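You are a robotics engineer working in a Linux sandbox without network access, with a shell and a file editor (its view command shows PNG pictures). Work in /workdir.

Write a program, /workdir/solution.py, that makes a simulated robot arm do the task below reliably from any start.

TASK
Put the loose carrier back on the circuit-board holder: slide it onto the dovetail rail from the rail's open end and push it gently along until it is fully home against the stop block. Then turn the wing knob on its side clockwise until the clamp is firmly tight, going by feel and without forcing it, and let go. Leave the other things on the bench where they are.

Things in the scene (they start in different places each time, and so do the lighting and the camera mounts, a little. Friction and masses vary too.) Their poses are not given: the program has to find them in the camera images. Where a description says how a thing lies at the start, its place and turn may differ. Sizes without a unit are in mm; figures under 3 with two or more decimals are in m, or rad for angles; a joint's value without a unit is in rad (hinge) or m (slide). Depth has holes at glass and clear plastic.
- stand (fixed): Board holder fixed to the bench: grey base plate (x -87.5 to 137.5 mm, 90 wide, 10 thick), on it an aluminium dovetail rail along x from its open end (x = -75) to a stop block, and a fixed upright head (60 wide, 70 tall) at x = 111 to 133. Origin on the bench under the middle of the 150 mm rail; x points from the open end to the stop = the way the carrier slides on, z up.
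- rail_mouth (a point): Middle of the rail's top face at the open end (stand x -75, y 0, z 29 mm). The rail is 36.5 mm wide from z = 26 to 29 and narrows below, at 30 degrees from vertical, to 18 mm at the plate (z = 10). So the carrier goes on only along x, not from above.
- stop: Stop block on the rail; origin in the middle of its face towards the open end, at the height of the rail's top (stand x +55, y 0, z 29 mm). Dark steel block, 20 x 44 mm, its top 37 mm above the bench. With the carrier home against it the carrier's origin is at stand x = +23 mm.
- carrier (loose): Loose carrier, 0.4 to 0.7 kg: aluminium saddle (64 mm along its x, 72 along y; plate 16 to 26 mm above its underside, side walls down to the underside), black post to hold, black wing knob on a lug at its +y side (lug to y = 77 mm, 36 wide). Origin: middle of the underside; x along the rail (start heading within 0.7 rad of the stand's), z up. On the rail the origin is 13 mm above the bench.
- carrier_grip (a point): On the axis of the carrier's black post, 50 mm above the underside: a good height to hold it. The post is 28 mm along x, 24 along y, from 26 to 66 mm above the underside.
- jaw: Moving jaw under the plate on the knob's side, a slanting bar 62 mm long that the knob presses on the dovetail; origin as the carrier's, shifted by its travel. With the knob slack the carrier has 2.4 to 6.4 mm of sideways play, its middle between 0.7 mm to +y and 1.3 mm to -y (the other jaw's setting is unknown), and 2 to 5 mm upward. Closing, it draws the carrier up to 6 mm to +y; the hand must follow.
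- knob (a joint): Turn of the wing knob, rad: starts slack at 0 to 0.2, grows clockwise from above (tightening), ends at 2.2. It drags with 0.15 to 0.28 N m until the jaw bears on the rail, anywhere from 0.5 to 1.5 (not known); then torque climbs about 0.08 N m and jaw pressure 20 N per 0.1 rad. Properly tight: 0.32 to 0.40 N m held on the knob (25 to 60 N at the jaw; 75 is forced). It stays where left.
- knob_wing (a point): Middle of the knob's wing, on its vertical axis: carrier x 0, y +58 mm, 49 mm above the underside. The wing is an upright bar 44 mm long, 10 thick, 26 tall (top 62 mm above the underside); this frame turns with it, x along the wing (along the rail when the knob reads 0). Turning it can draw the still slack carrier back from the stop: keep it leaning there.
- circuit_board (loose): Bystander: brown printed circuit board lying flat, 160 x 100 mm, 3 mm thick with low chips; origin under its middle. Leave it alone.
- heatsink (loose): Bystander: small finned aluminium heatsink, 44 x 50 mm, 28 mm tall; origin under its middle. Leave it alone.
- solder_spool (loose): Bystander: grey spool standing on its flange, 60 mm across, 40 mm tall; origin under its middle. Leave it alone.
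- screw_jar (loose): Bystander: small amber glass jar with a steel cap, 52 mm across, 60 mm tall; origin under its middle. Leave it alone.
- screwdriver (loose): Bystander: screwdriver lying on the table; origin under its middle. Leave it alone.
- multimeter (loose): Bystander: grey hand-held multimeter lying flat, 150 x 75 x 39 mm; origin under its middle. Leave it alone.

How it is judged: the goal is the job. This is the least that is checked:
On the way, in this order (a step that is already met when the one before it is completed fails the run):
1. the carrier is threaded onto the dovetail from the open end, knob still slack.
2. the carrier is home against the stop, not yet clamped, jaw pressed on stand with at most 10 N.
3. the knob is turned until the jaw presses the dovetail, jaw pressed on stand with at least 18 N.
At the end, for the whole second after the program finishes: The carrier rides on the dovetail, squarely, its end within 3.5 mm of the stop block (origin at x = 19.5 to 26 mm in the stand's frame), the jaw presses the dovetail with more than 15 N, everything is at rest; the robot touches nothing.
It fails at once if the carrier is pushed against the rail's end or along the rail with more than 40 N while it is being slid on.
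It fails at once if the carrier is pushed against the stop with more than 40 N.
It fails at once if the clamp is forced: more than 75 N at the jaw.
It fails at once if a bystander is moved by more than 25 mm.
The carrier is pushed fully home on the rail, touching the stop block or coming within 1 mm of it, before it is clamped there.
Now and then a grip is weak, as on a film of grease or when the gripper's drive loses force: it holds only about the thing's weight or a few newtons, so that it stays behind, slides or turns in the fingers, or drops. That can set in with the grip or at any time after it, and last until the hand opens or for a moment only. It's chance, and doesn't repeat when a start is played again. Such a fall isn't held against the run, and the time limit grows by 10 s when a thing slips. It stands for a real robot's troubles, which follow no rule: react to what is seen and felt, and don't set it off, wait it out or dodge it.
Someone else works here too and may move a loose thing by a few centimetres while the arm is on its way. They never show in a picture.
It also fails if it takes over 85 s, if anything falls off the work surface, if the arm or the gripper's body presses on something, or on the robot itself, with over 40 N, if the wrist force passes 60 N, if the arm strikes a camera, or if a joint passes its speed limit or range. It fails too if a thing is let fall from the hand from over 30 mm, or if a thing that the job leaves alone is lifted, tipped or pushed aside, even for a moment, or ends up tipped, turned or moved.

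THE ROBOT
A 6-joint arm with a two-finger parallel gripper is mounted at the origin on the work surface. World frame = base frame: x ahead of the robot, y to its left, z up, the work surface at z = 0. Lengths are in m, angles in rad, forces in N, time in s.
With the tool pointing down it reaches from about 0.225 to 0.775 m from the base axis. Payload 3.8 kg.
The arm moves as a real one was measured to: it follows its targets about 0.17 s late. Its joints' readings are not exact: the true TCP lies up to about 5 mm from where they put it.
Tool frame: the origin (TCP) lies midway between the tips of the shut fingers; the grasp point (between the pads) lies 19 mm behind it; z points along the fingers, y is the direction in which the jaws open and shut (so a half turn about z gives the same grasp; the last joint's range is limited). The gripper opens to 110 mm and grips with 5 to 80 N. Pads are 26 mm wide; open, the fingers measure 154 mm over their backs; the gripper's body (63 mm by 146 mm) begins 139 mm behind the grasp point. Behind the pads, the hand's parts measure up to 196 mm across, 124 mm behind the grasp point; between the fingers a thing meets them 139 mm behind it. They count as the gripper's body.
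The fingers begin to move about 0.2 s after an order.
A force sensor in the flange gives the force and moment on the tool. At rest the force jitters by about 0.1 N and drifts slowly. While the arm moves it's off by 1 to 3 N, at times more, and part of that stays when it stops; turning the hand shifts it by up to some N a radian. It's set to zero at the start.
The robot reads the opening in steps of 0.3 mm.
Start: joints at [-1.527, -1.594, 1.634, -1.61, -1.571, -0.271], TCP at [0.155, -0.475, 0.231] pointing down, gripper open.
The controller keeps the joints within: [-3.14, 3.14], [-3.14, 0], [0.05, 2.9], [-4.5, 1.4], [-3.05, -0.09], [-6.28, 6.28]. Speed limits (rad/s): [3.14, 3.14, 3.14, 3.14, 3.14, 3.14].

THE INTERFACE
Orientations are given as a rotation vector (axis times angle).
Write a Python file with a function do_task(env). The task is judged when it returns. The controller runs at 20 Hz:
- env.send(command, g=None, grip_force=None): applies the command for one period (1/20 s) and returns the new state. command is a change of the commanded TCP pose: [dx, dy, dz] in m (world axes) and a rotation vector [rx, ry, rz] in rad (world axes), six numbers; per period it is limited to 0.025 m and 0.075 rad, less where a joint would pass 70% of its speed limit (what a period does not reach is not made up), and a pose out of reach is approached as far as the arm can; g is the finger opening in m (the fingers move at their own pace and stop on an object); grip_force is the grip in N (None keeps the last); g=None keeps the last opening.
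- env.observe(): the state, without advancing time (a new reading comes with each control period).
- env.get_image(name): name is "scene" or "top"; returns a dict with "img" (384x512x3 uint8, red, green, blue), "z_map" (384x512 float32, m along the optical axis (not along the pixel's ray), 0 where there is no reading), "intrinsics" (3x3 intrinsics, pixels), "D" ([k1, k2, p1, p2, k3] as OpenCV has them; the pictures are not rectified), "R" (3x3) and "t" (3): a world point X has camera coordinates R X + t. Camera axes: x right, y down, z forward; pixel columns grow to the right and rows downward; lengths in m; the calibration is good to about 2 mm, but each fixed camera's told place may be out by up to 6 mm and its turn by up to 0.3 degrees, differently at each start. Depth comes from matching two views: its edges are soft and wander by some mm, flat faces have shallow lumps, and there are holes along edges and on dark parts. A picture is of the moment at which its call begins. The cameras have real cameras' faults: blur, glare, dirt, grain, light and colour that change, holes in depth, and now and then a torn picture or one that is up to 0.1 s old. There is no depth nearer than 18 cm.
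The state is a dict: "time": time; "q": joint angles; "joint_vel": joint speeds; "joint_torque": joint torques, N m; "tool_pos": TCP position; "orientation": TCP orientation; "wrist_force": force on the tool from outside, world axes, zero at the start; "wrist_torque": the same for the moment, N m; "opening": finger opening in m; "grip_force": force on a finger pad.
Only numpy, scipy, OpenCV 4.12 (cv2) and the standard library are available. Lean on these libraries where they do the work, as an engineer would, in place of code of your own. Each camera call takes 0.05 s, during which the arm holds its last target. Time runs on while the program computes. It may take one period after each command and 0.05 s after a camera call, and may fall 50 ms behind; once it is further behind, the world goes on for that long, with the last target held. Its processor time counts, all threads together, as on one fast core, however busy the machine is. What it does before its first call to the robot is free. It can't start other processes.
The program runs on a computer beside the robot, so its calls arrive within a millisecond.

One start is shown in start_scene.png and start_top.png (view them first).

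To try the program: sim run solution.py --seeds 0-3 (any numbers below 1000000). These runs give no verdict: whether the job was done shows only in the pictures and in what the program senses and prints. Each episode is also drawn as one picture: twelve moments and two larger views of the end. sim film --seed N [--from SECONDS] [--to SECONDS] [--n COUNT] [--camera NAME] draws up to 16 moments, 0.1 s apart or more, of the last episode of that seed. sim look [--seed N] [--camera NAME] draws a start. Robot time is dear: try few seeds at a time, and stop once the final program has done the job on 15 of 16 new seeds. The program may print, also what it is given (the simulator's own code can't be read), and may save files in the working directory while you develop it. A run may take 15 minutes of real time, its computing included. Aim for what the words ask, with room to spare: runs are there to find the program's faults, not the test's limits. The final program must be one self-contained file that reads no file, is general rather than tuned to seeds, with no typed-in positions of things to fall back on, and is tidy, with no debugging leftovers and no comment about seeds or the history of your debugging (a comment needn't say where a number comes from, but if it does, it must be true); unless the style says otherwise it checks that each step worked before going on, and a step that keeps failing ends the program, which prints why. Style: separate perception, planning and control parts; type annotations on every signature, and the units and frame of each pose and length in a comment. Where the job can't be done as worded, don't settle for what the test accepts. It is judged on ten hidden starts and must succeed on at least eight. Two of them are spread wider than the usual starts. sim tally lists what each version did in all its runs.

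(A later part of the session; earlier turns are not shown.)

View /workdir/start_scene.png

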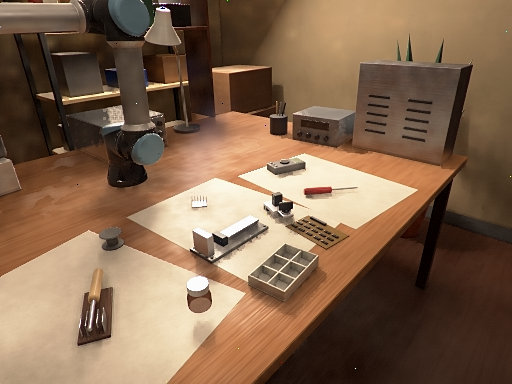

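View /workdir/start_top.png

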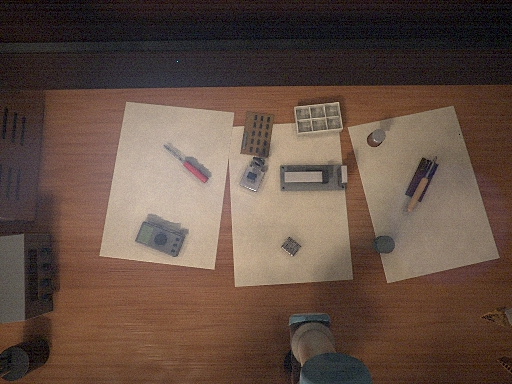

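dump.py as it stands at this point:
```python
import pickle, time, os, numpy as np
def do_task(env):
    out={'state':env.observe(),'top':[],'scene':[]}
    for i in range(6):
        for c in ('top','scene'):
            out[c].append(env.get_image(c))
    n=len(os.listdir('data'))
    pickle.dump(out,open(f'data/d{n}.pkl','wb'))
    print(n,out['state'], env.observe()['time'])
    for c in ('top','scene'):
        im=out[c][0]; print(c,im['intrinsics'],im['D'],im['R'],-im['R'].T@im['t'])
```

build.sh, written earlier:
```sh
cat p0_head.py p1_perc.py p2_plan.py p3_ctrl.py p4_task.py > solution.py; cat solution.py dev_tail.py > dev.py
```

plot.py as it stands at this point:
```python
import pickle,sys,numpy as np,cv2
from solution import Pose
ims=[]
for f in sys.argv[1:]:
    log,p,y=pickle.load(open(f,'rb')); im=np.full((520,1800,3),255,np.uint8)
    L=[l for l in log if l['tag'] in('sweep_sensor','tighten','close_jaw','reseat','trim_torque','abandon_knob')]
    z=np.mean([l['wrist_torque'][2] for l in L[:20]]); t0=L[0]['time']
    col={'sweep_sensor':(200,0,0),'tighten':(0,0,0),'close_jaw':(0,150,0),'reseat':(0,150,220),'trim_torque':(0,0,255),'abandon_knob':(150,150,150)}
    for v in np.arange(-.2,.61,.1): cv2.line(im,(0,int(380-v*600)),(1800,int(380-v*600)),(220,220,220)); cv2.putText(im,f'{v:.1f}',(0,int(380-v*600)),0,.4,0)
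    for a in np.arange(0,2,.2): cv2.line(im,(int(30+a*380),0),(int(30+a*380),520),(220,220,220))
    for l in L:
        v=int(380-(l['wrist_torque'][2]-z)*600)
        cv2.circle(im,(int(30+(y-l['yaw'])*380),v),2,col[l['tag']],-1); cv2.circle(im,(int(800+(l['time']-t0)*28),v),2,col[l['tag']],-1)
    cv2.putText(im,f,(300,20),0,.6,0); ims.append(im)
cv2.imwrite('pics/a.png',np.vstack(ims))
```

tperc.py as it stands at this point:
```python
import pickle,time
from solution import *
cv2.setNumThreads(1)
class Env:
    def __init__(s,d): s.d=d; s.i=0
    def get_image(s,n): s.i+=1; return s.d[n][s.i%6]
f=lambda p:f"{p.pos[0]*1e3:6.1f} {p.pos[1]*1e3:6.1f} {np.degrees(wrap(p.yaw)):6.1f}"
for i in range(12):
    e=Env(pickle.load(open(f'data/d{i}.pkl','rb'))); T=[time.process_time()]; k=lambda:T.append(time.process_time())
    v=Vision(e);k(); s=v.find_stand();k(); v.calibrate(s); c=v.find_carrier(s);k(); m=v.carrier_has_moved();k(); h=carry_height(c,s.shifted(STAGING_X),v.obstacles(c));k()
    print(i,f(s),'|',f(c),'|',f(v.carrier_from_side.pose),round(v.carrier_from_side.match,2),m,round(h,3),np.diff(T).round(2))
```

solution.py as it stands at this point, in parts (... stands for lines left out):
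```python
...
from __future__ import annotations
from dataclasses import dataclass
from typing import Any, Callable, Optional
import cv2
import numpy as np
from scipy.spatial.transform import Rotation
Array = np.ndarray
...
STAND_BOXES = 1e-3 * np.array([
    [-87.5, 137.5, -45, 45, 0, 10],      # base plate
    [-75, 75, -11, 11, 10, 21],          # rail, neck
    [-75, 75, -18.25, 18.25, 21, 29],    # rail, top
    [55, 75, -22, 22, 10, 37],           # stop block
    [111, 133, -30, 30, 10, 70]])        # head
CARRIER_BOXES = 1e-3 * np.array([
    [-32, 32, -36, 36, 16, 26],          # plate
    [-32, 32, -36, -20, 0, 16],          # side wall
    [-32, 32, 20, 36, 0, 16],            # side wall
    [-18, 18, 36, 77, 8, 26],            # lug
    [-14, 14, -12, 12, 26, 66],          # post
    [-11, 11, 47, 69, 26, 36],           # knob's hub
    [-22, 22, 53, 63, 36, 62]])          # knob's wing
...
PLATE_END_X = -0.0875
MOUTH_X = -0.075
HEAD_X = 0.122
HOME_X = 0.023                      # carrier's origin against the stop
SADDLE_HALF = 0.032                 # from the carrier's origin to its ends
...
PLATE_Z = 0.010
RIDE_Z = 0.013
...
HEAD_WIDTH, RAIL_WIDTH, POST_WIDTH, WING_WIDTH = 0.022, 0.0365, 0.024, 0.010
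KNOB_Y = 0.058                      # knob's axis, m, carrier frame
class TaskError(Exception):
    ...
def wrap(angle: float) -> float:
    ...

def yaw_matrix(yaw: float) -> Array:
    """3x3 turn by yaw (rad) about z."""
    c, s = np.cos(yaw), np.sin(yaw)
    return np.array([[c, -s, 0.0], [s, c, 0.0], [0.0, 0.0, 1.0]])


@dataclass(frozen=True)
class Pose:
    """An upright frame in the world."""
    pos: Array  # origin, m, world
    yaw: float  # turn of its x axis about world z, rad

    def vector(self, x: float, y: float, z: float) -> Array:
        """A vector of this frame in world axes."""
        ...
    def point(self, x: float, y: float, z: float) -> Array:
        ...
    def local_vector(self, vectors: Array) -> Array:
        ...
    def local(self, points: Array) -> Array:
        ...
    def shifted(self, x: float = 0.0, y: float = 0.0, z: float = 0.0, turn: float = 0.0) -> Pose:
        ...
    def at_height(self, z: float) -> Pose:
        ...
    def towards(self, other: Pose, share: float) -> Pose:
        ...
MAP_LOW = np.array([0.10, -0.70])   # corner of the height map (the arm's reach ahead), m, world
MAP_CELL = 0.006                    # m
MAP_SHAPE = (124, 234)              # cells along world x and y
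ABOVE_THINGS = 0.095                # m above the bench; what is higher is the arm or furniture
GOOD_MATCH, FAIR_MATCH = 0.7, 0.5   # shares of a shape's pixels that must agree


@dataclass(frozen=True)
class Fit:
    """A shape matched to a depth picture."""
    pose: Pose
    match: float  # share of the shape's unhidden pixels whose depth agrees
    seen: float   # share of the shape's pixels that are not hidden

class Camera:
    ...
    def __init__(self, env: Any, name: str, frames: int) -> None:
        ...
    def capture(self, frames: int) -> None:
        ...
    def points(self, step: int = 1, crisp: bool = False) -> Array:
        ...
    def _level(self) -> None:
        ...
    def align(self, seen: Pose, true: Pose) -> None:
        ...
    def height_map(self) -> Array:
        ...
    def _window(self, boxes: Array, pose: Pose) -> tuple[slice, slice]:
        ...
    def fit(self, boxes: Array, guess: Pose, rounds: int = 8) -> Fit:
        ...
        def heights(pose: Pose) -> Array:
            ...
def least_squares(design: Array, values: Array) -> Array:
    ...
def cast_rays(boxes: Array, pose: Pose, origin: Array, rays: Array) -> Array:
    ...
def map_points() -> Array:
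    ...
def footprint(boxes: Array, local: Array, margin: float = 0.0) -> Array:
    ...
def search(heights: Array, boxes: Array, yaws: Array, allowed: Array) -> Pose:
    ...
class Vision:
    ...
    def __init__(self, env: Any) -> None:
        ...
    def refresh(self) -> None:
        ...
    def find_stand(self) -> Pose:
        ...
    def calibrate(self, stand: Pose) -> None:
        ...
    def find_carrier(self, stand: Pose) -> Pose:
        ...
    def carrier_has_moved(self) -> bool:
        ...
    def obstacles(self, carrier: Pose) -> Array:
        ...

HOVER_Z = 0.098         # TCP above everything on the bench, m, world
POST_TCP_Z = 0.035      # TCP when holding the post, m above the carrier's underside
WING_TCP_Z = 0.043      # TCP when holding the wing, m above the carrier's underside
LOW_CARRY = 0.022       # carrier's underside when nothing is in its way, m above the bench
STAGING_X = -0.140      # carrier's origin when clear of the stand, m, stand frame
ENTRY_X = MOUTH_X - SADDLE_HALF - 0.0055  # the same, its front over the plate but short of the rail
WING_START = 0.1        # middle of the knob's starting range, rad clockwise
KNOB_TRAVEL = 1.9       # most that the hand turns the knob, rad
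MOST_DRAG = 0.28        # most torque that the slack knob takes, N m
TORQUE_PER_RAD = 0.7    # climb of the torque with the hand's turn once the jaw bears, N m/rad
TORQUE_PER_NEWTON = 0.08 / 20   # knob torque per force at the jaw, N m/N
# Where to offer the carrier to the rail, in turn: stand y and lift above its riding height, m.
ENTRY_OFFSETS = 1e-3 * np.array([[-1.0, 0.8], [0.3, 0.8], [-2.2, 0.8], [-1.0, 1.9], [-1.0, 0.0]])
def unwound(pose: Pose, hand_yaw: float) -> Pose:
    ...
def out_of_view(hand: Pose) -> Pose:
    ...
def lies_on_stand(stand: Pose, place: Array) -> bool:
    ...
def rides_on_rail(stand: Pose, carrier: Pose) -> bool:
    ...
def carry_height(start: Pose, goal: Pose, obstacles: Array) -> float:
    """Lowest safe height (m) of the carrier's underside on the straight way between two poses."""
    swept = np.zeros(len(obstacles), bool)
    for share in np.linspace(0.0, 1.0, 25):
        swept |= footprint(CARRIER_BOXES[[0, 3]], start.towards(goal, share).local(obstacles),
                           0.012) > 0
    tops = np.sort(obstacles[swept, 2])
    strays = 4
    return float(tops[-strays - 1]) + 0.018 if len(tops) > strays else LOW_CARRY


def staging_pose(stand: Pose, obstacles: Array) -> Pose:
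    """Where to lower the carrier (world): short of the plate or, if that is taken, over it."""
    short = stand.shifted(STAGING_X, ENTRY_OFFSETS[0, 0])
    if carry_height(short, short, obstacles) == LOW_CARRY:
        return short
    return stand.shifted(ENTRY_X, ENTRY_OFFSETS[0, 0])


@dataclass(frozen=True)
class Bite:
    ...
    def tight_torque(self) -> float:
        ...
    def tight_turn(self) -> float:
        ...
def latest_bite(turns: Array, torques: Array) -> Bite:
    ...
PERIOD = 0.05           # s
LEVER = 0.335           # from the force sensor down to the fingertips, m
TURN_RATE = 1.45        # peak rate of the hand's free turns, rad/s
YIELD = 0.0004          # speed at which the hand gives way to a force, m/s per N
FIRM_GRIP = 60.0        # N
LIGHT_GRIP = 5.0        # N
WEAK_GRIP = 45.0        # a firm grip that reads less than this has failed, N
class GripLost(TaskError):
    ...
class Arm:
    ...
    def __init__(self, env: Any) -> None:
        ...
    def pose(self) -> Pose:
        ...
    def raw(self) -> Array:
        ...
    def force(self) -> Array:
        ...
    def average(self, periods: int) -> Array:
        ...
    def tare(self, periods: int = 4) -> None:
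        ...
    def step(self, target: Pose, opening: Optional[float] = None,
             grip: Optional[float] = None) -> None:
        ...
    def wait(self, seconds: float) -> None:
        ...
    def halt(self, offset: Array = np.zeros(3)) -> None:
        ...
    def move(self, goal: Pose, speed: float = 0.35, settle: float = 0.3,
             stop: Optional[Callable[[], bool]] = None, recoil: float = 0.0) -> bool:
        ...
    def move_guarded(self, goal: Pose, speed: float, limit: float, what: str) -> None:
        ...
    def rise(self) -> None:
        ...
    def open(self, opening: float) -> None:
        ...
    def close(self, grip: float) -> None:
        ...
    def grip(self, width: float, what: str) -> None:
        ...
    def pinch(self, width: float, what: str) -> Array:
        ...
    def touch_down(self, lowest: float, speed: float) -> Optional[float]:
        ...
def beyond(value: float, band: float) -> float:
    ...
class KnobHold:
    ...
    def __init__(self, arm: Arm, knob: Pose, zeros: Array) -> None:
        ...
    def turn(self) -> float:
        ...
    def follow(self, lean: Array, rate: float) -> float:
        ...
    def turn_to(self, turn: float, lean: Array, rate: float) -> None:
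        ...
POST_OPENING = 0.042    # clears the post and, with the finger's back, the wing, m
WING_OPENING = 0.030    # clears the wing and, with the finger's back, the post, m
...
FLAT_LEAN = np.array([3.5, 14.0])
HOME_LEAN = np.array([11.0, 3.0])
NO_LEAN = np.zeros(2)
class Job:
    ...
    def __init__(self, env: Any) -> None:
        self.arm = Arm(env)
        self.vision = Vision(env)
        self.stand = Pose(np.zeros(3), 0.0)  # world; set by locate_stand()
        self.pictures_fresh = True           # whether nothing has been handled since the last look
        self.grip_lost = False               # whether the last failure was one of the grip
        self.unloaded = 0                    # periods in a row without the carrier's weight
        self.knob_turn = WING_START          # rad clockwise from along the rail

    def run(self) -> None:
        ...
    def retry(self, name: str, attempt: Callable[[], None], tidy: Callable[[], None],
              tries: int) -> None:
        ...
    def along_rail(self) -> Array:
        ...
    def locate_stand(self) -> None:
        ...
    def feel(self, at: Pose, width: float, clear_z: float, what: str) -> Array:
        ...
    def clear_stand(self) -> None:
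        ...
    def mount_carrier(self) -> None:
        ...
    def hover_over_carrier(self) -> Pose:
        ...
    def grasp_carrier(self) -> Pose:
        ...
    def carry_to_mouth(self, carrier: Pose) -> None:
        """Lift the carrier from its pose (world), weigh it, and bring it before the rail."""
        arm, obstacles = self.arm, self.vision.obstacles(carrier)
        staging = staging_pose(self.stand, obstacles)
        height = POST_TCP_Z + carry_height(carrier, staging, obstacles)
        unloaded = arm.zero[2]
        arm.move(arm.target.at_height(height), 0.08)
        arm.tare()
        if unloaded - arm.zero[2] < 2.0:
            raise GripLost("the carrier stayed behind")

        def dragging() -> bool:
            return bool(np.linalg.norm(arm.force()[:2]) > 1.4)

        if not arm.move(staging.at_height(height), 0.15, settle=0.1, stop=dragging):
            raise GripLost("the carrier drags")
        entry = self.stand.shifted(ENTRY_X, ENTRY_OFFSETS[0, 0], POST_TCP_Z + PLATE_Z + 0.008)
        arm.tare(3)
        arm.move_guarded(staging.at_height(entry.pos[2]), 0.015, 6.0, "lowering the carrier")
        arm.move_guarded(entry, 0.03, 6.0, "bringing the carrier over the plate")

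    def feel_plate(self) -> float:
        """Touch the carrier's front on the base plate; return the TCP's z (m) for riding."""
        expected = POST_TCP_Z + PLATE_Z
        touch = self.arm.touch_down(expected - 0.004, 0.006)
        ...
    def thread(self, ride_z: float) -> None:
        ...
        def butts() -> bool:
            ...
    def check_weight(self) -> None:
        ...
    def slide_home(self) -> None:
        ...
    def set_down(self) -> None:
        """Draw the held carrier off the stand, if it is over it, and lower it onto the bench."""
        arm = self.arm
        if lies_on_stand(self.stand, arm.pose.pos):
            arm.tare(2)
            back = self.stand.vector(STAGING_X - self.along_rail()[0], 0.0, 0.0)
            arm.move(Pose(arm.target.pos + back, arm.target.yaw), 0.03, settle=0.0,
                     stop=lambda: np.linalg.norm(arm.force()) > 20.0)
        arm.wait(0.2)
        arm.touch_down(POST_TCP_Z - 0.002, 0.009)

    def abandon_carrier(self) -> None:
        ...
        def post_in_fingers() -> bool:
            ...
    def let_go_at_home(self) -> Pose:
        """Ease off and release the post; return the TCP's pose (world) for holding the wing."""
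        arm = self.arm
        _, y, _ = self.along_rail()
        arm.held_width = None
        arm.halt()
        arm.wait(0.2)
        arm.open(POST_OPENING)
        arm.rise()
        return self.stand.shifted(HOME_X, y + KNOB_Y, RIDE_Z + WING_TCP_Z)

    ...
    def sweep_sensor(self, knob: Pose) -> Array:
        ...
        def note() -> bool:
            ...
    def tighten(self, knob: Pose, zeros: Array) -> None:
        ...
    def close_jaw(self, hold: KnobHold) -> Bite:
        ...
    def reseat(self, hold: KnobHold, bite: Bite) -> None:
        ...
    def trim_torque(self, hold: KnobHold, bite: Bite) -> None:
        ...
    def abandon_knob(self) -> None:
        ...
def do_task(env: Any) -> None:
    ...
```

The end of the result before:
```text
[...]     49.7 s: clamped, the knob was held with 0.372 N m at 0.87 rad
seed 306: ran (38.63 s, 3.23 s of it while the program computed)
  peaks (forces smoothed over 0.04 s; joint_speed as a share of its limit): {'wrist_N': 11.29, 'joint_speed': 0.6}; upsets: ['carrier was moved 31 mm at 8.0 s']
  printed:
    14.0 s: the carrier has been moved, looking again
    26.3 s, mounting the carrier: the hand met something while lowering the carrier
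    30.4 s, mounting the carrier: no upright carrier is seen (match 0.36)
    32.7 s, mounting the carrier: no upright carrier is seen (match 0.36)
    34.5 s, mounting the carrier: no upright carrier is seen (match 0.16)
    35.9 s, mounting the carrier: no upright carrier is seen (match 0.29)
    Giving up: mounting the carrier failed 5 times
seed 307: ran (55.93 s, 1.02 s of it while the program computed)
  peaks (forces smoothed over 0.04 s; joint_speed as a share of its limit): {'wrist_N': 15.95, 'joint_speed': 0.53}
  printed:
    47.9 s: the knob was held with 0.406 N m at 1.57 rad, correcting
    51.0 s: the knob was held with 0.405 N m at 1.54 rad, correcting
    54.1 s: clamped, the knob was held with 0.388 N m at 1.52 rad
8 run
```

```bash
cd /workdir; sim film --seed 306 --from 20 --to 29 --n 12; sim tally | tail -1; ls -t pics | head -12
```

```text
picture: /workdir/pics/part_1_306.png
version 22, solution.py as it stands: 8 runs, on seeds 300-307; peak wrist force 18 N, highest fall 0 mm, largest shift of a thing to be left alone 15 mm
part_1_306.png
film_79_307.png
film_79_306.png
film_79_305.png
film_79_304.png
film_79_303.png
film_79_302.png
film_79_301.png
film_79_300.png
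film_71_210.png
film_70_210.png
a.png
```

View /workdir/pics/part_1_306.png

View /workdir/pics/film_79_306.png

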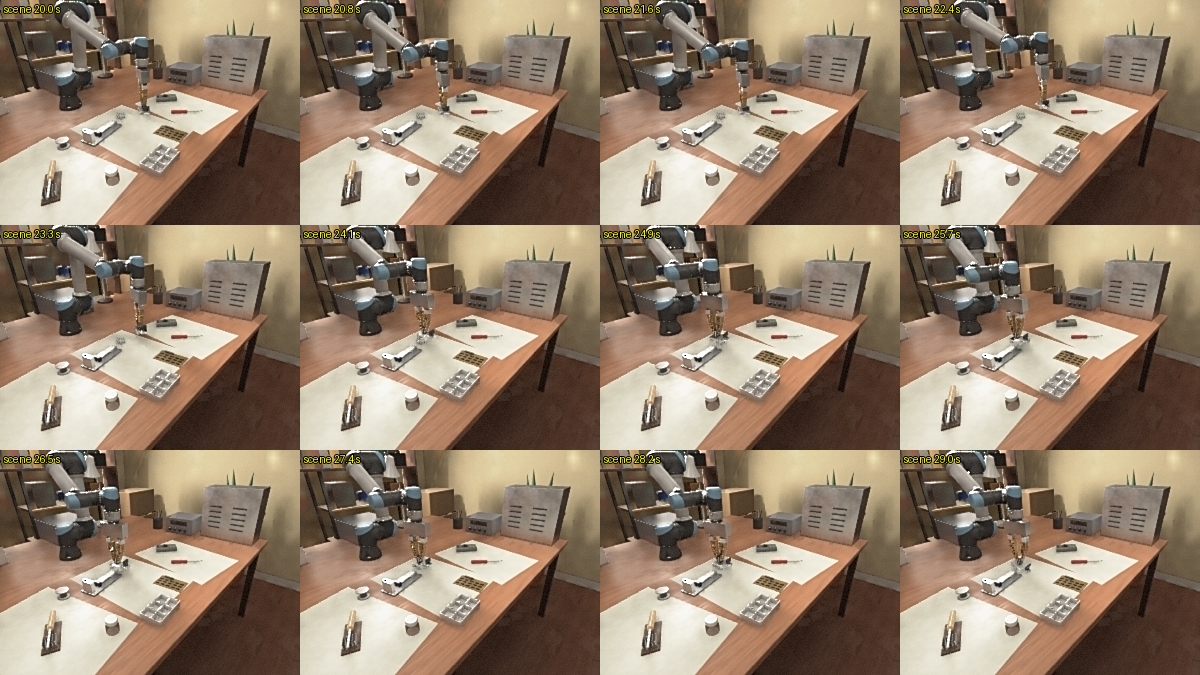

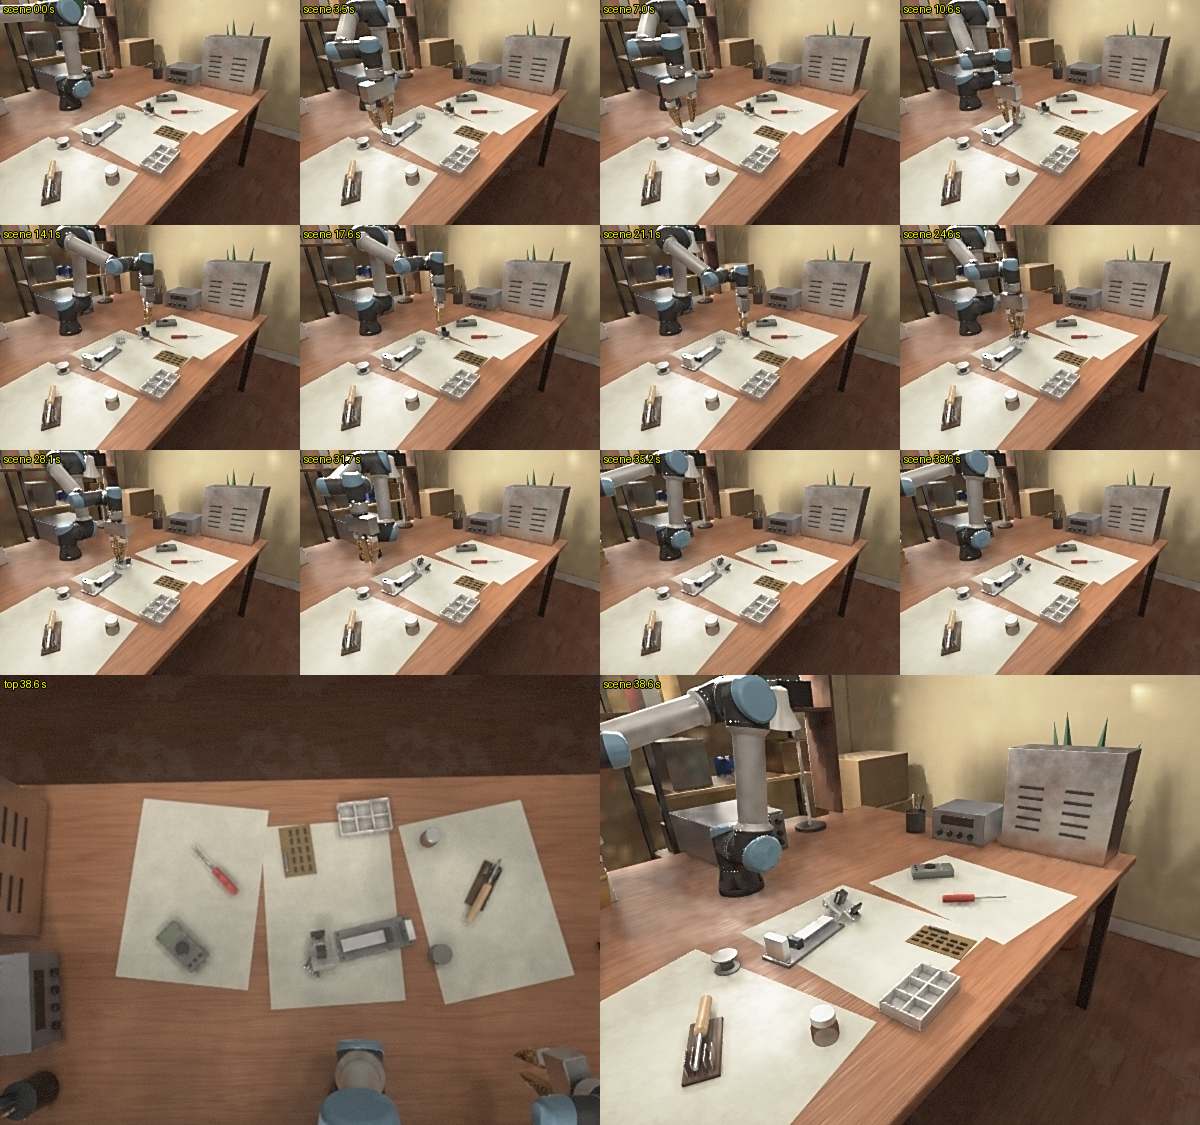

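```bash
cd /workdir; sim run dump.py --seeds 306 | head -1; cat > lane.py <<'E'
import pickle,sys
from solution import *
class Env:
    def __init__(s,d): s.d=d; s.i=0
    def get_image(s,n): s.i+=1; return s.d[n][s.i%6]
v=Vision(Env(pickle.load(open('data/d12.pkl','rb')))); s=v.find_stand(); v.calibrate(s); c=v.find_carrier(s); print(s,s.local(c.pos),c.yaw-s.yaw)
ims=[]
for pts in (v.top.points(),v.side.points(crisp=True),None):
    im=np.full((800,640,3),40,np.uint8); P=lambda x,y:(int((x+.22)*4000),int(400-y*4000))
    if pts is None:
        X,Y=np.meshgrid(np.arange(640)/4000-.22,(400-np.arange(800))/4000); W=s.pos+np.dstack([X,Y,0*X+.026])@yaw_matrix(s.yaw).T; t=v.top
        uv=cv2.projectPoints(W.reshape(-1,3),cv2.Rodrigues(t.rot)[0],-t.rot@t.centre,t.intrinsics,t.distortion)[0].reshape(800,640,2).astype(np.float32)
        im=cv2.remap(np.mean([x['img'] for x in t.env.d['top']],0).astype(np.uint8)[...,::-1].copy(),uv[...,0],uv[...,1],cv2.INTER_CUBIC)
    else:
      for x,y,z in s.local(pts):
        if abs(y)<.1 and -.22<x<-.06: cv2.circle(im,P(x,y),6,cv2.applyColorMap(np.uint8([[np.clip(z/.04*255,0,255)]]),cv2.COLORMAP_TURBO)[0,0].tolist(),-1)
    for x in np.arange(-.2,-.06,.02): cv2.putText(im,f'{x*1e3:.0f}',P(x,-.097),0,.4,(255,255,255))
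    cv2.rectangle(im,P(ENTRY_X-.032,.035),P(ENTRY_X+.032,-.037),(255,255,255)); cv2.rectangle(im,P(ENTRY_X-.018,.076),P(ENTRY_X+.018,.035),(255,255,255))
    ims.append(im)
cv2.imwrite('pics/a.png',np.hstack(ims))
E
python3 lane.py
```

View /workdir/pics/a.png

```text
seed 306: ran (1.9 s)
Pose(pos=array([ 0.45572162, -0.05285474,  0.        ]), yaw=np.float64(-1.3531632137883562)) [-0.301999    0.09228913  0.        ] -0.7962140941241245
```

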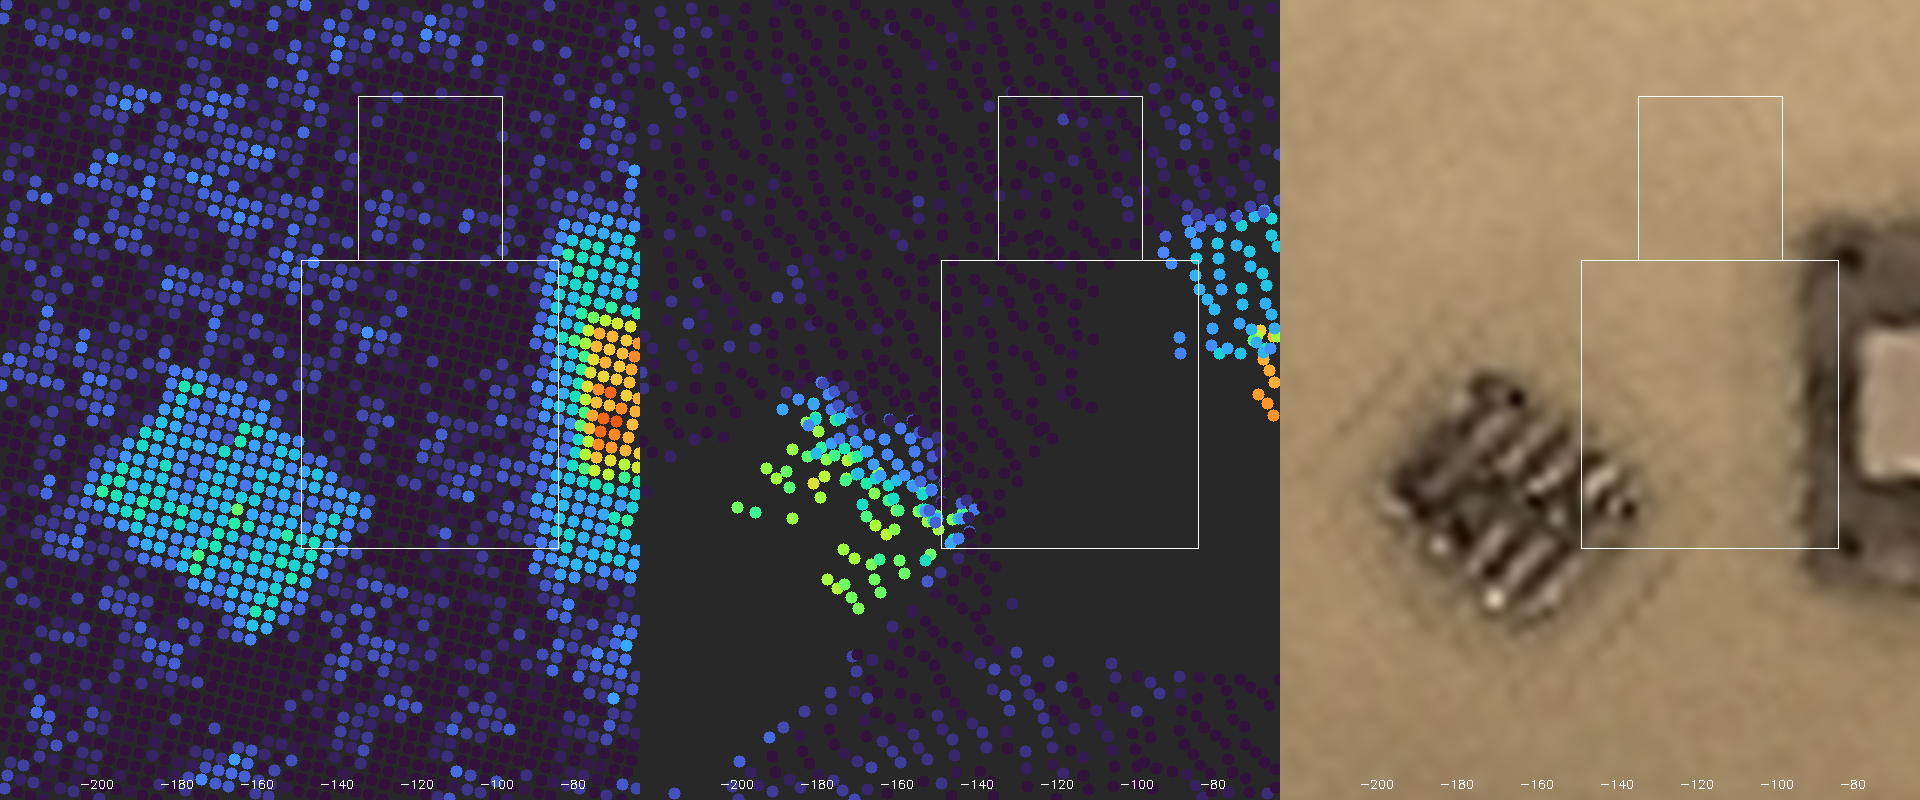

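```bash
cd /workdir; python3 - <<'E'
def sub(s,a,b):
    assert s.count(a)==1,a
    return s.replace(a,b)
s=open('p2_plan.py').read()
i=s.index("    tops = np.sort"); j=s.index("@dataclass(frozen=True)\nclass Bite")
s=s[:i]+'''    tops = np.sort(obstacles[swept, 2])
    if len(tops) <= STRAY_POINTS:
        return LOW_CARRY
    return max(float(tops[-STRAY_POINTS - 1]) + 0.018, 0.042)  # thin fins read lower than they are


def is_taken(stand: Pose, x: float, obstacles: Array, margin: float) -> bool:
    """Whether a loose thing stands within margin (m) of a carrier at x (m, stand frame)."""
    loose = obstacles[footprint(STAND_BOXES, stand.local(obstacles), 0.012) == 0]
    under = footprint(CARRIER_BOXES, stand.shifted(x).local(loose), margin) > 0
    return bool(under.sum() > STRAY_POINTS)


'''+s[j:]
s=sub(s,"WING_START = 0.1 ","STRAY_POINTS = 4        # so few depth readings in a place are noise, not a thing\nWING_START = 0.1 ")
open('p2_plan.py','w').write(s)

s=open('p0_head.py').read()
s=sub(s,"def wrap(",'''class Blocked(TaskError):
    """The job cannot be done without moving a thing that is to be left alone."""


def wrap(''')
open('p0_head.py','w').write(s)

s=open('p4_task.py').read()
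s=sub(s,'''        staging = staging_pose(self.stand, obstacles)
        height = POST_TCP_Z + carry_height(carrier, staging, obstacles)
''','''        blocked = Blocked("a thing stands where the carrier must be to meet the rail")
        if is_taken(self.stand, ENTRY_X, obstacles, -0.002):
            raise blocked
        lane_taken = is_taken(self.stand, STAGING_X, obstacles, 0.012)
        staging = self.stand.shifted(ENTRY_X if lane_taken else STAGING_X, ENTRY_OFFSETS[0, 0])
        height = POST_TCP_Z + carry_height(carrier, staging, obstacles)
        self.way_back = carrier.at_height(height) if lane_taken else None
''')
s=sub(s,'''        arm.move_guarded(staging.at_height(entry.pos[2]), 0.015, 6.0, "lowering the carrier")
''','''        try:
            arm.move_guarded(staging.at_height(entry.pos[2]), 0.015, 6.0, "lowering the carrier")
        except TaskError as error:
            if not isinstance(error, GripLost) and is_taken(self.stand, ENTRY_X, obstacles, 0.008):
                raise blocked from error
            raise
''')
s=sub(s,'''            back = self.stand.vector(STAGING_X - self.along_rail()[0], 0.0, 0.0)
''','''            clear_x = STAGING_X if self.way_back is None else ENTRY_X
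            back = self.stand.vector(clear_x - self.along_rail()[0], 0.0, 0.0)
''')
s=sub(s,'''> 20.0)
        arm.wait(0.2)
''','''> 20.0)
            if self.way_back is not None:
                arm.move(arm.target.at_height(self.way_back.pos[2]), 0.05)
                arm.move(self.way_back, 0.15)
        arm.wait(0.2)
''')
s=sub(s,'''                tidy()
''','''                tidy()
                if isinstance(error, Blocked):
                    raise
''')
s=sub(s,"        self.knob_turn = WING_START ","        self.way_back: Optional[Pose] = None  # TCP (world) over free bench, if the lane is taken\n        self.knob_turn = WING_START ")
open('p4_task.py','w').write(s)
E
sh build.sh; awk 'length>100{print FILENAME": "FNR}' solution.py
cat > lane2.py <<'E'
import pickle
from solution import *
class Env:
    def __init__(s,d): s.d=d; s.i=0
    def get_image(s,n): s.i+=1; return s.d[n][s.i%6]
for i in range(13):
    v=Vision(Env(pickle.load(open(f'data/d{i}.pkl','rb')))); s=v.find_stand(); v.calibrate(s); c=v.find_carrier(s); o=v.obstacles(c)
    print(i,is_taken(s,ENTRY_X,o,-.002),is_taken(s,ENTRY_X,o,.008),is_taken(s,STAGING_X,o,.012),round(carry_height(c,s.shifted(STAGING_X),o),3),round(carry_height(c,s.shifted(ENTRY_X),o),3))
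E
python3 lane2.py
(cat solution.py; echo "
is_taken=lambda stand,x,o,m: x==STAGING_X
_fp=Job.feel_plate; _n=[0]
def fp(s):
    z=_fp(s); _n[0]+=1
    if _n[0]==1: raise TaskError('forced')
    return z
Job.feel_plate=fp") > f_lane.py
sim run solution.py --seeds 306; sim run f_lane.py --seeds 304; sim tally | tail -3
```

```text
0 False False False 0.045 0.046
1 False False False 0.022 0.046
2 False False False 0.022 0.045
3 False False False 0.022 0.047
4 False False False 0.022 0.045
5 False False False 0.022 0.046
6 False False False 0.022 0.044
7 False False False 0.022 0.047
8 False False False 0.022 0.046
9 False False False 0.022 0.047
10 False False False 0.022 0.046
11 False False False 0.044 0.047
12 False True True 0.042 0.046
seed 306: ran (35.64 s, 0.74 s of it while the program computed)
  peaks (forces smoothed over 0.04 s; joint_speed as a share of its limit): {'wrist_N': 11.29, 'joint_speed': 0.6}; upsets: ['carrier was moved 31 mm at 7.2 s']
  printed:
    13.2 s: the carrier has been moved, looking again
    25.3 s, mounting the carrier: a thing stands where the carrier must be to meet the rail
    Giving up: a thing stands where the carrier must be to meet the rail
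seed 306 drawn, picture: /workdir/pics/film_81_306.png
1 run
seed 304: ran (77.01 s, 0.91 s of it while the program computed)
  peaks (forces smoothed over 0.04 s; joint_speed as a share of its limit): {'wrist_N': 15.43, 'joint_speed': 0.54}
  printed:
    25.0 s, mounting the carrier: forced
    75.2 s: clamped, the knob was held with 0.386 N m at 1.53 rad
seed 304 drawn, picture: /workdir/pics/film_82_304.png
1 run
version 22, solution.py: 8 runs, on seeds 300-307; peak wrist force 18 N, highest fall 0 mm, largest shift of a thing to be left alone 15 mm
version 23, solution.py as it stands: 1 runs, on seeds 306; peak wrist force 11 N, highest fall 0 mm, largest shift of a thing to be left alone 0 mm
version 24, f_lane.py: 1 runs, on seeds 304; peak wrist force 15 N, highest fall 0 mm, largest shift of a thing to be left alone 0 mm
```

```bash
cd /workdir; sed -n '1,/^# The job/p' solution.py | sed -n '1,60p;105,140p;300,720p'; python3 - <<'E'
import ast,re
src=open('solution.py').read(); t=ast.parse(src)
for n in ast.walk(t):
    if isinstance(n,ast.FunctionDef):
        if n.returns is None or any(a.annotation is None and a.arg!='self' for a in n.args.args): print('unannotated',n.name)
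        if len(re.findall(r'\b'+n.name+r'\b',src))<2: print('unused',n.name)
for c in set(re.findall(r'\b[A-Z][A-Z_]{3,}\b',src)):
    if len(re.findall(r'\b'+c+r'\b',src))<2: print('once',c)
E
```

```text
"""Slide the loose carrier onto the dovetail rail, push it home and tighten its wing knob.

Units are m, rad, N and s throughout. Frames:
  world    the robot's base frame as its joint readings give it; z up, bench at z = 0
  stand    origin on the bench under the rail's middle, x towards the stop block
  carrier  origin in the middle of its underside, x along the rail, knob at +y
The hand always points down. Its yaw is that of the frame whose y axis the jaws move along.
"""
from __future__ import annotations

from dataclasses import dataclass
from typing import Any, Callable, Optional

import cv2
import numpy as np
from scipy.spatial.transform import Rotation

Array = np.ndarray

# ======================================================================================
# Geometry
# ======================================================================================

# Shapes as boxes (x0, x1, y0, y1, z0, z1), m, each in its own thing's frame.
STAND_BOXES = 1e-3 * np.array([
    [-87.5, 137.5, -45, 45, 0, 10],      # base plate
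    [-75, 75, -11, 11, 10, 21],          # rail, neck
    [-75, 75, -18.25, 18.25, 21, 29],    # rail, top
    [55, 75, -22, 22, 10, 37],           # stop block
    [111, 133, -30, 30, 10, 70]])        # head
CARRIER_BOXES = 1e-3 * np.array([
    [-32, 32, -36, 36, 16, 26],          # plate
    [-32, 32, -36, -20, 0, 16],          # side wall
    [-32, 32, 20, 36, 0, 16],            # side wall
    [-18, 18, 36, 77, 8, 26],            # lug
    [-14, 14, -12, 12, 26, 66],          # post
    [-11, 11, 47, 69, 26, 36],           # knob's hub
    [-22, 22, 53, 63, 36, 62]])          # knob's wing

# Places along the stand's x, m.
PLATE_END_X = -0.0875
MOUTH_X = -0.075
HEAD_X = 0.122
HOME_X = 0.023                      # carrier's origin against the stop
SADDLE_HALF = 0.032                 # from the carrier's origin to its ends
# Heights of the carrier's underside above the bench, m.
PLATE_Z = 0.010
RIDE_Z = 0.013
# Widths between the jaws, m.
HEAD_WIDTH, RAIL_WIDTH, POST_WIDTH, WING_WIDTH = 0.022, 0.0365, 0.024, 0.010
KNOB_Y = 0.058                      # knob's axis, m, carrier frame


class TaskError(Exception):
    """A step that did not work; the text says why."""


class Blocked(TaskError):
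    """The job cannot be done without moving a thing that is to be left alone."""

        return Pose(self.pos + share * (other.pos - self.pos),
                    self.yaw + share * (other.yaw - self.yaw))


# ======================================================================================
# Perception
# ======================================================================================

MAP_LOW = np.array([0.10, -0.70])   # corner of the height map (the arm's reach ahead), m, world
MAP_CELL = 0.006                    # m
MAP_SHAPE = (124, 234)              # cells along world x and y
ABOVE_THINGS = 0.095                # m above the bench; what is higher is the arm or furniture
GOOD_MATCH, FAIR_MATCH = 0.7, 0.5   # shares of a shape's pixels that must agree


@dataclass(frozen=True)
class Fit:
    """A shape matched to a depth picture."""
    pose: Pose
    match: float  # share of the shape's unhidden pixels whose depth agrees
    seen: float   # share of the shape's pixels that are not hidden


class Camera:
    """A fixed depth camera; its told pose is corrected on the bench and on the stand."""

    def __init__(self, env: Any, name: str, frames: int) -> None:
        self.env, self.name = env, name
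        shot = env.get_image(name)
        self.intrinsics = np.asarray(shot["intrinsics"], float)
        self.distortion = np.asarray(shot["D"], float)
        self.rot = np.asarray(shot["R"], float)               # world axes -> camera axes
        self.centre = -self.rot.T @ np.asarray(shot["t"])     # m, world
        rows, cols = shot["z_map"].shape
        pixels = np.dstack(np.meshgrid(np.arange(cols), np.arange(rows))).astype(np.float32)
        flat = cv2.undistortPoints(pixels.reshape(-1, 1, 2), self.intrinsics, self.distortion)
class Vision:
    """Finds the stand and the carrier, and keeps a cloud of the things on the bench."""

    def __init__(self, env: Any) -> None:
        self.top = Camera(env, "top", 5)
        self.side = Camera(env, "scene", 5)
        self.cells = map_points()
        radius = np.hypot(self.cells[..., 0], self.cells[..., 1])
        self.reachable = (radius > 0.225) & (radius < 0.775)
        self.stand_from_top: Optional[Pose] = None
        self.carrier_from_side: Optional[Fit] = None

    def refresh(self) -> None:
        """Take new pictures with both cameras."""
        self.top.capture(5)
        self.side.capture(5)

    def find_stand(self) -> Pose:
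        """The stand's pose (world), as far as the cameras can tell it."""
        guess = search(self.top.height_map(), STAND_BOXES, np.arange(-np.pi, np.pi, 0.2),
                       self.reachable)
        top = self.top.fit(STAND_BOXES, guess, rounds=10)
        if top.match < GOOD_MATCH:
            raise TaskError(f"the stand is not seen (match {top.match:.2f})")
        self.stand_from_top = stand = top.pose
        side = self.side.fit(STAND_BOXES, top.pose)
        if side.match > GOOD_MATCH:
            stand = top.pose.towards(side.pose, 0.5)
            self.side.align(side.pose, top.pose)
        return stand

    def calibrate(self, stand: Pose) -> None:
        """Shift both cameras to agree with the stand's pose (world) as the hand has felt it."""
        self.top.align(self.stand_from_top, stand)
        self.side.align(self.stand_from_top, stand)
        self.stand_from_top = stand

    def find_carrier(self, stand: Pose) -> Pose:
        """The carrier's pose (world) in the last pictures, on the bench or on the stand."""
        heights, local = self.top.height_map(), stand.local(self.cells)
        under = footprint(STAND_BOXES, local, MAP_CELL)
        heights[(under > 0) & (heights < under + 0.006)] = 0.0
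        yaws = stand.yaw + np.arange(-1.6, 1.7, 0.2)
        on_bench = search(heights, CARRIER_BOXES, yaws, self.reachable)
        over_stand = ((np.abs(local[..., 1]) < 0.05) & (local[..., 0] < HOME_X + 0.01)
                      & (local[..., 0] > PLATE_END_X - SADDLE_HALF))
        raised = search(heights, CARRIER_BOXES + [0, 0, 0, 0, PLATE_Z, PLATE_Z], yaws[4:-4],
                        over_stand)
        guesses = [on_bench, raised.at_height(RIDE_Z / 2), raised.at_height(RIDE_Z)]
        top = max((self.top.fit(CARRIER_BOXES, guess) for guess in guesses),
                  key=lambda fit: fit.match)
        if top.match < FAIR_MATCH or top.seen < 0.7:
            raise TaskError(f"no upright carrier is seen (match {top.match:.2f})")
        self.carrier_from_side = side = self.side.fit(CARRIER_BOXES, top.pose)
        if side.match > GOOD_MATCH and np.linalg.norm(side.pose.pos - top.pose.pos) < 0.012:
            return top.pose.towards(side.pose, 0.4)
        return top.pose

    def carrier_has_moved(self) -> bool:
        """Look from the side, under the hand, whether the carrier has left where it was found."""
        before = self.carrier_from_side
        self.side.capture(5)
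        now = self.side.fit(CARRIER_BOXES, before.pose, rounds=6)
        if min(before.seen, now.seen) < 0.5 or before.match < FAIR_MATCH:
            return False
        return bool(np.linalg.norm(now.pose.pos - before.pose.pos) > 0.004
                    or abs(now.pose.yaw - before.pose.yaw) > 0.15
                    or now.match < before.match - 0.2)

    def obstacles(self, carrier: Pose) -> Array:
        """Points (n, 3), m, world, on whatever stands on the bench besides the carrier."""
        pts = np.vstack([self.top.points(), self.side.points(crisp=True)])
        pts = pts[(pts[:, 2] > 0.012) & (pts[:, 2] < ABOVE_THINGS)]
        pts = pts[np.hypot(pts[:, 0], pts[:, 1]) < 0.9]
        return pts[footprint(CARRIER_BOXES, carrier.local(pts), 0.014) == 0]


# ======================================================================================
# Planning
# ======================================================================================

HOVER_Z = 0.098         # TCP above everything on the bench, m, world
POST_TCP_Z = 0.035      # TCP when holding the post, m above the carrier's underside
WING_TCP_Z = 0.043      # TCP when holding the wing, m above the carrier's underside
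LOW_CARRY = 0.022       # carrier's underside when nothing is in its way, m above the bench
STAGING_X = -0.140      # carrier's origin when clear of the stand, m, stand frame
ENTRY_X = MOUTH_X - SADDLE_HALF - 0.0055  # the same, its front over the plate but short of the rail
STRAY_POINTS = 4        # so few depth readings in a place are noise, not a thing
WING_START = 0.1        # middle of the knob's starting range, rad clockwise
KNOB_TRAVEL = 1.9       # most that the hand turns the knob, rad
MOST_DRAG = 0.28        # most torque that the slack knob takes, N m
TORQUE_PER_RAD = 0.7    # climb of the torque with the hand's turn once the jaw bears, N m/rad
TORQUE_PER_NEWTON = 0.08 / 20   # knob torque per force at the jaw, N m/N
# Where to offer the carrier to the rail, in turn: stand y and lift above its riding height, m.
ENTRY_OFFSETS = 1e-3 * np.array([[-1.0, 0.8], [0.3, 0.8], [-2.2, 0.8], [-1.0, 1.9], [-1.0, 0.0]])


def unwound(pose: Pose, hand_yaw: float) -> Pose:
    """The pose with the yaw (rad) that leaves the last joint room for the knob's clockwise turn."""
    middle = hand_yaw + 0.8
    return Pose(pose.pos, middle + wrap(pose.yaw - middle))


def out_of_view(hand: Pose) -> Pose:
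    """A hand pose (world) swung about the base, so that the top camera sees what was under it."""
    swing = np.clip(np.arctan2(hand.pos[1], hand.pos[0]) + 1.25, 0.0, 0.6)
    return Pose(yaw_matrix(-swing) @ hand.at_height(max(hand.pos[2], 0.14)).pos, hand.yaw)


def lies_on_stand(stand: Pose, place: Array) -> bool:
    """Whether a carrier with its origin at place (m, world) reaches over the base plate."""
    x, y, _ = stand.local(place)
    return bool(abs(y) < 0.07 and PLATE_END_X - SADDLE_HALF - 0.003 < x < HEAD_X)


def rides_on_rail(stand: Pose, carrier: Pose) -> bool:
    """Whether a carrier (world) is far enough on the rail to lie level by itself."""
    x, y, _ = stand.local(carrier.pos)
    return bool(MOUTH_X + 0.004 < x < HEAD_X and abs(y) < 0.01
                and abs(wrap(carrier.yaw - stand.yaw)) < 0.25)


def carry_height(start: Pose, goal: Pose, obstacles: Array) -> float:
    """Lowest safe height (m) of the carrier's underside on the straight way between two poses."""
    swept = np.zeros(len(obstacles), bool)
    for share in np.linspace(0.0, 1.0, 25):
        swept |= footprint(CARRIER_BOXES[[0, 3]], start.towards(goal, share).local(obstacles),
                           0.012) > 0
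    tops = np.sort(obstacles[swept, 2])
    if len(tops) <= STRAY_POINTS:
        return LOW_CARRY
    return max(float(tops[-STRAY_POINTS - 1]) + 0.018, 0.042)  # thin fins read lower than they are


def is_taken(stand: Pose, x: float, obstacles: Array, margin: float) -> bool:
    """Whether a loose thing stands within margin (m) of a carrier at x (m, stand frame)."""
    loose = obstacles[footprint(STAND_BOXES, stand.local(obstacles), 0.012) == 0]
    under = footprint(CARRIER_BOXES, stand.shifted(x).local(loose), margin) > 0
    return bool(under.sum() > STRAY_POINTS)


@dataclass(frozen=True)
class Bite:
    """A point on the knob's torque curve, and the end of the turn that follows from it."""
    turn: float    # rad clockwise
    torque: float  # N m at that turn
    drag: float    # N m before the jaw bore

    @property
    def tight_torque(self) -> float:
        """Torque (N m) for 40 N at the jaw, kept well inside 0.32..0.40 N m."""
        return float(np.clip(self.drag + 40 * TORQUE_PER_NEWTON, 0.35, 0.38))

    @property
    def tight_turn(self) -> float:
        """Turn (rad) at which that torque is expected at rest, where it reads a little lower."""
        more = (self.tight_torque - self.torque) / TORQUE_PER_RAD
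        return self.turn + float(np.clip(more + 0.025, 0.02, 0.15))


def latest_bite(turns: Array, torques: Array) -> Bite:
    """The newest torque (N m) against turn (rad), with the level a little earlier as the drag."""
    behind = turns[-1] - turns
    earlier = (behind > 0.2) & (behind < 0.7) & (turns > turns[0] + 0.05)
    drag = np.median(torques[earlier]) if earlier.sum() >= 3 else MOST_DRAG
    return Bite(float(turns[-5:].mean()), float(torques[-5:].mean()), float(drag))


# ======================================================================================
# Control
# ======================================================================================

PERIOD = 0.05           # s
LEVER = 0.335           # from the force sensor down to the fingertips, m
TURN_RATE = 1.45        # peak rate of the hand's free turns, rad/s
YIELD = 0.0004          # speed at which the hand gives way to a force, m/s per N
FIRM_GRIP = 60.0        # N
LIGHT_GRIP = 5.0        # N
WEAK_GRIP = 45.0        # a firm grip that reads less than this has failed, N


class GripLost(TaskError):
    """The held thing has slipped or the grip has gone weak."""


class Arm:
    """The arm with its hand pointing down: smooth moves, guarded moves, gripping and feeling."""

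    def __init__(self, env: Any) -> None:
        self.env = env
        self.state = env.observe()
        self.rotation = Rotation.from_rotvec(self.state["orientation"])  # commanded, world
        jaws = self.rotation.as_matrix()[:, 1]
        self.target = Pose(np.array(self.state["tool_pos"]),             # commanded TCP, world
                           wrap(np.arctan2(jaws[1], jaws[0]) - np.pi / 2))
        self.zero = np.zeros(4)                  # reading with nothing touched, as in raw()
        self.held_width: Optional[float] = None  # opening on the held thing, m

    @property
    def pose(self) -> Pose:
        """The TCP's pose (world) by the joints' readings."""
        jaws = Rotation.from_rotvec(self.state["orientation"]).as_matrix()[:, 1]
        lag = wrap(np.arctan2(jaws[1], jaws[0]) - np.pi / 2 - self.target.yaw)
        return Pose(np.array(self.state["tool_pos"]), self.target.yaw + lag)

    def raw(self) -> Array:
        """Force x, y, z (N, world) and moment about z (N m) on the hand, not zeroed.

        The sideways forces come from the moments, which are far steadier than the force readings.
        """
        moment = self.state["wrist_torque"]
        return np.array([-moment[1] / LEVER, moment[0] / LEVER,
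                         self.state["wrist_force"][2], moment[2]])

    def force(self) -> Array:
        """Force on the hand since the last tare, N, world."""
        return (self.raw() - self.zero)[:3]

    def average(self, periods: int) -> Array:
        """Hold still and return the mean of raw()."""
        readings = []
        for _ in range(periods):
            self.step(self.target)
            readings.append(self.raw())
        return np.mean(readings, axis=0)

    def tare(self, periods: int = 4) -> None:
        """Take the present load as zero."""
        self.zero = self.average(periods)

    def step(self, target: Pose, opening: Optional[float] = None,
             grip: Optional[float] = None) -> None:
        """Command a TCP pose (world), opening (m) and grip (N) for a period; watch the grip."""
        rotation = Rotation.from_matrix(yaw_matrix(target.yaw) @ np.diag([-1.0, 1.0, -1.0]))
        change = np.append(target.pos - self.target.pos,
                           (rotation * self.rotation.inv()).as_rotvec())
        self.state = self.env.send(change, opening, grip)
        self.target, self.rotation = target, rotation
        if self.held_width is not None and (
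                abs(self.state["opening"] - self.held_width) > 0.002
                or self.state["grip_force"] < WEAK_GRIP):
            self.held_width = None
            raise GripLost("the grip gave way")

    def wait(self, seconds: float) -> None:
        """Hold the commanded pose."""
        for _ in range(round(seconds / PERIOD)):
            self.step(self.target)

    def halt(self, offset: Array = np.zeros(3)) -> None:
        """Stop at an offset (m, world) from where the hand is now, without running out its lag.

        A commanded rise is never taken back: that could press a regripped thing into the bench.
        """
        here = Pose(self.pose.pos + offset, self.pose.yaw)
        here = here.at_height(max(here.pos[2], self.target.pos[2]))
        gap = max(np.linalg.norm(here.pos - self.target.pos) / 0.02,
                  abs(here.yaw - self.target.yaw) / 0.07)
        start, periods = self.target, int(gap) + 1
        for i in range(periods):
            self.step(start.towards(here, (i + 1) / periods))

    def move(self, goal: Pose, speed: float = 0.35, settle: float = 0.3,
             stop: Optional[Callable[[], bool]] = None, recoil: float = 0.0) -> bool:
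        """Go straight to a TCP pose (world) at a peak speed (m/s), then wait settle (s).

        Returns False if stop() ended the move; the hand then draws back by recoil (m).
        """
        start = self.target
        distance = float(np.linalg.norm(goal.pos - start.pos))
        cruise = max(distance / speed, abs(goal.yaw - start.yaw) / TURN_RATE, PERIOD)
        ramp = min(cruise, 0.05 + (0.7 * distance + 0.1 * abs(goal.yaw - start.yaw)) / cruise)
        rates = np.convolve(np.ones(int(np.ceil(cruise / PERIOD))),
                            np.ones(int(np.ceil(ramp / PERIOD))))
        shares = np.append(np.cumsum(rates) / rates.sum(), np.ones(round(settle / PERIOD)))
        for share in shares:
            self.step(start.towards(goal, share))
            if stop is not None and stop():
                self.halt((start.pos - goal.pos) * recoil / max(distance, 0.001))
                return False
        return True

    def move_guarded(self, goal: Pose, speed: float, limit: float, what: str) -> None:
        """Move as move() does; on a force over limit (N) draw back a little and give up."""
        if not self.move(goal, speed, 0.25, lambda: np.linalg.norm(self.force()) > limit, 0.004):
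            raise TaskError(f"the hand met something while {what}")

    def rise(self) -> None:
        """Go straight up to where the hand is clear of everything."""
        self.move(self.target.at_height(max(HOVER_Z, self.target.pos[2])), 0.3, settle=0.0)

    def open(self, opening: float) -> None:
        """Open the fingers to a width (m) and wait for them."""
        self.held_width = None
        self.step(self.target, opening)
        for _ in range(20):
            self.step(self.target)
            if abs(self.state["opening"] - opening) < 0.002:
                return
        raise TaskError("the fingers do not open")

    def close(self, grip: float) -> None:
        """Close the fingers with a force (N) and wait until they have stopped."""
        self.step(self.target, 0.0, grip)
        self.wait(0.3)
        for _ in range(20):
            before = self.state["opening"]
            self.wait(0.1)
            if abs(self.state["opening"] - before) < 0.0004:
                return

    def grip(self, width: float, what: str) -> None:
        """Grip a thing of a known width (m) firmly; from then on step() watches the grip."""
        self.close(FIRM_GRIP)
        self.wait(0.1)
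        opening = self.state["opening"]
        if self.state["grip_force"] < WEAK_GRIP:
            raise GripLost(f"the grip on {what} is weak")
        if not max(width - 0.008, 0.002) < opening < width + 0.002:
            raise TaskError(f"the fingers closed to {opening * 1e3:.1f} mm, not on {what}")
        self.held_width = opening

    def pinch(self, width: float, what: str) -> Array:
        """Close lightly on a fixed part of a known width (m); return its middle (m, world)."""
        self.close(LIGHT_GRIP)
        start, calm = self.target, 0
        for _ in range(60):
            push = start.local_vector(self.force())[1]
            slack = max(self.state["opening"] - width, 0.0) / 2
            middle = (start.local(self.pose.pos)[1] + slack * np.clip(push / LIGHT_GRIP, -1, 1)
                      + push / 15e3)
            calm = calm + 1 if abs(push) < 0.8 else 0
            if calm == 3:
                if abs(self.state["opening"] - width) < 0.004:
                    return start.point(0.0, middle, 0.0)
                break
            self.step(start.shifted(y=float(np.clip(middle, -0.02, 0.02))))
        raise TaskError(f"{what} is not felt between the fingers")

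    def touch_down(self, lowest: float, speed: float) -> Optional[float]:
        """Sink at speed (m/s) until the load is borne; return the TCP's z (m) at first touch.

        Returns None if nothing is met above the world z lowest (m).
        """
        self.tare()
        trace = []
        while self.pose.pos[2] > lowest:
            self.step(self.target.shifted(z=-speed * PERIOD))
            trace.append((self.force()[2], self.pose.pos[2]))
            if trace[-1][0] > 4.0:
                stop = self.target.at_height(max(self.pose.pos[2], self.target.pos[2]))
                for _ in range(2):
                    self.step(stop)
                    trace.append((self.force()[2], self.pose.pos[2]))
                forces, heights = np.array(trace[-8:]).T
                pressed = forces > 1.5
                if np.ptp(forces[pressed]) < 1.5:
                    return float(heights[pressed][0])
                return float(np.polyfit(forces[pressed], heights[pressed], 1)[1])
        return None


def beyond(value: float, band: float) -> float:
    """The part of a value that lies outside -band..band."""
    return float(value - np.clip(value, -band, band))


class KnobHold:
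    """The hand on the wing: it turns, follows the carrier sideways and reads the knob's torque."""

    def __init__(self, arm: Arm, knob: Pose, zeros: Array) -> None:
        self.arm = arm
        self.knob = knob    # TCP on the knob's axis, with the stand's yaw, world
        self.zeros = zeros  # the sensor's zero, as polynomials (3, 4) in the turn

    @property
    def turn(self) -> float:
        """The hand's clockwise turn from along the rail, rad."""
        return self.knob.yaw - self.arm.pose.yaw

    def follow(self, lean: Array, rate: float) -> float:
        """Lean (N, stand x and y) and turn clockwise (rad/s) for a period; the torque, N m."""
        arm, hand = self.arm, self.arm.pose
        load = arm.raw() - np.polyval(self.zeros, self.turn)
        force = self.knob.local_vector(load[:3])
        speeds = [*(YIELD * (force[:2] + lean)), YIELD / 2 * beyond(force[2], 3.0)]
        arm.step(Pose(arm.target.pos + self.knob.vector(*speeds) * PERIOD,
                      arm.target.yaw - rate * PERIOD))
        axis = hand.local(self.knob.pos)
        if np.linalg.norm(axis) > 0.008:
            raise GripLost("the hand slides on the wing")
        return float(load[3] - axis[0] * hand.local_vector(load[:3])[1])

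    def turn_to(self, turn: float, lean: Array, rate: float) -> None:
        """Bring the commanded turn to a value (rad) at a rate (rad/s), leaning as in follow()."""
        way = turn - (self.knob.yaw - self.arm.target.yaw)
        periods = round(abs(way) / rate / PERIOD)
        for _ in range(periods):
            self.follow(lean, way / periods / PERIOD)


# ======================================================================================
# The job
unused do_task
once DECOMP_NORMAL
once INTER_LINEAR
once DECOMP_SVD
once MORPH_GRADIENT
once INTER_AREA
```

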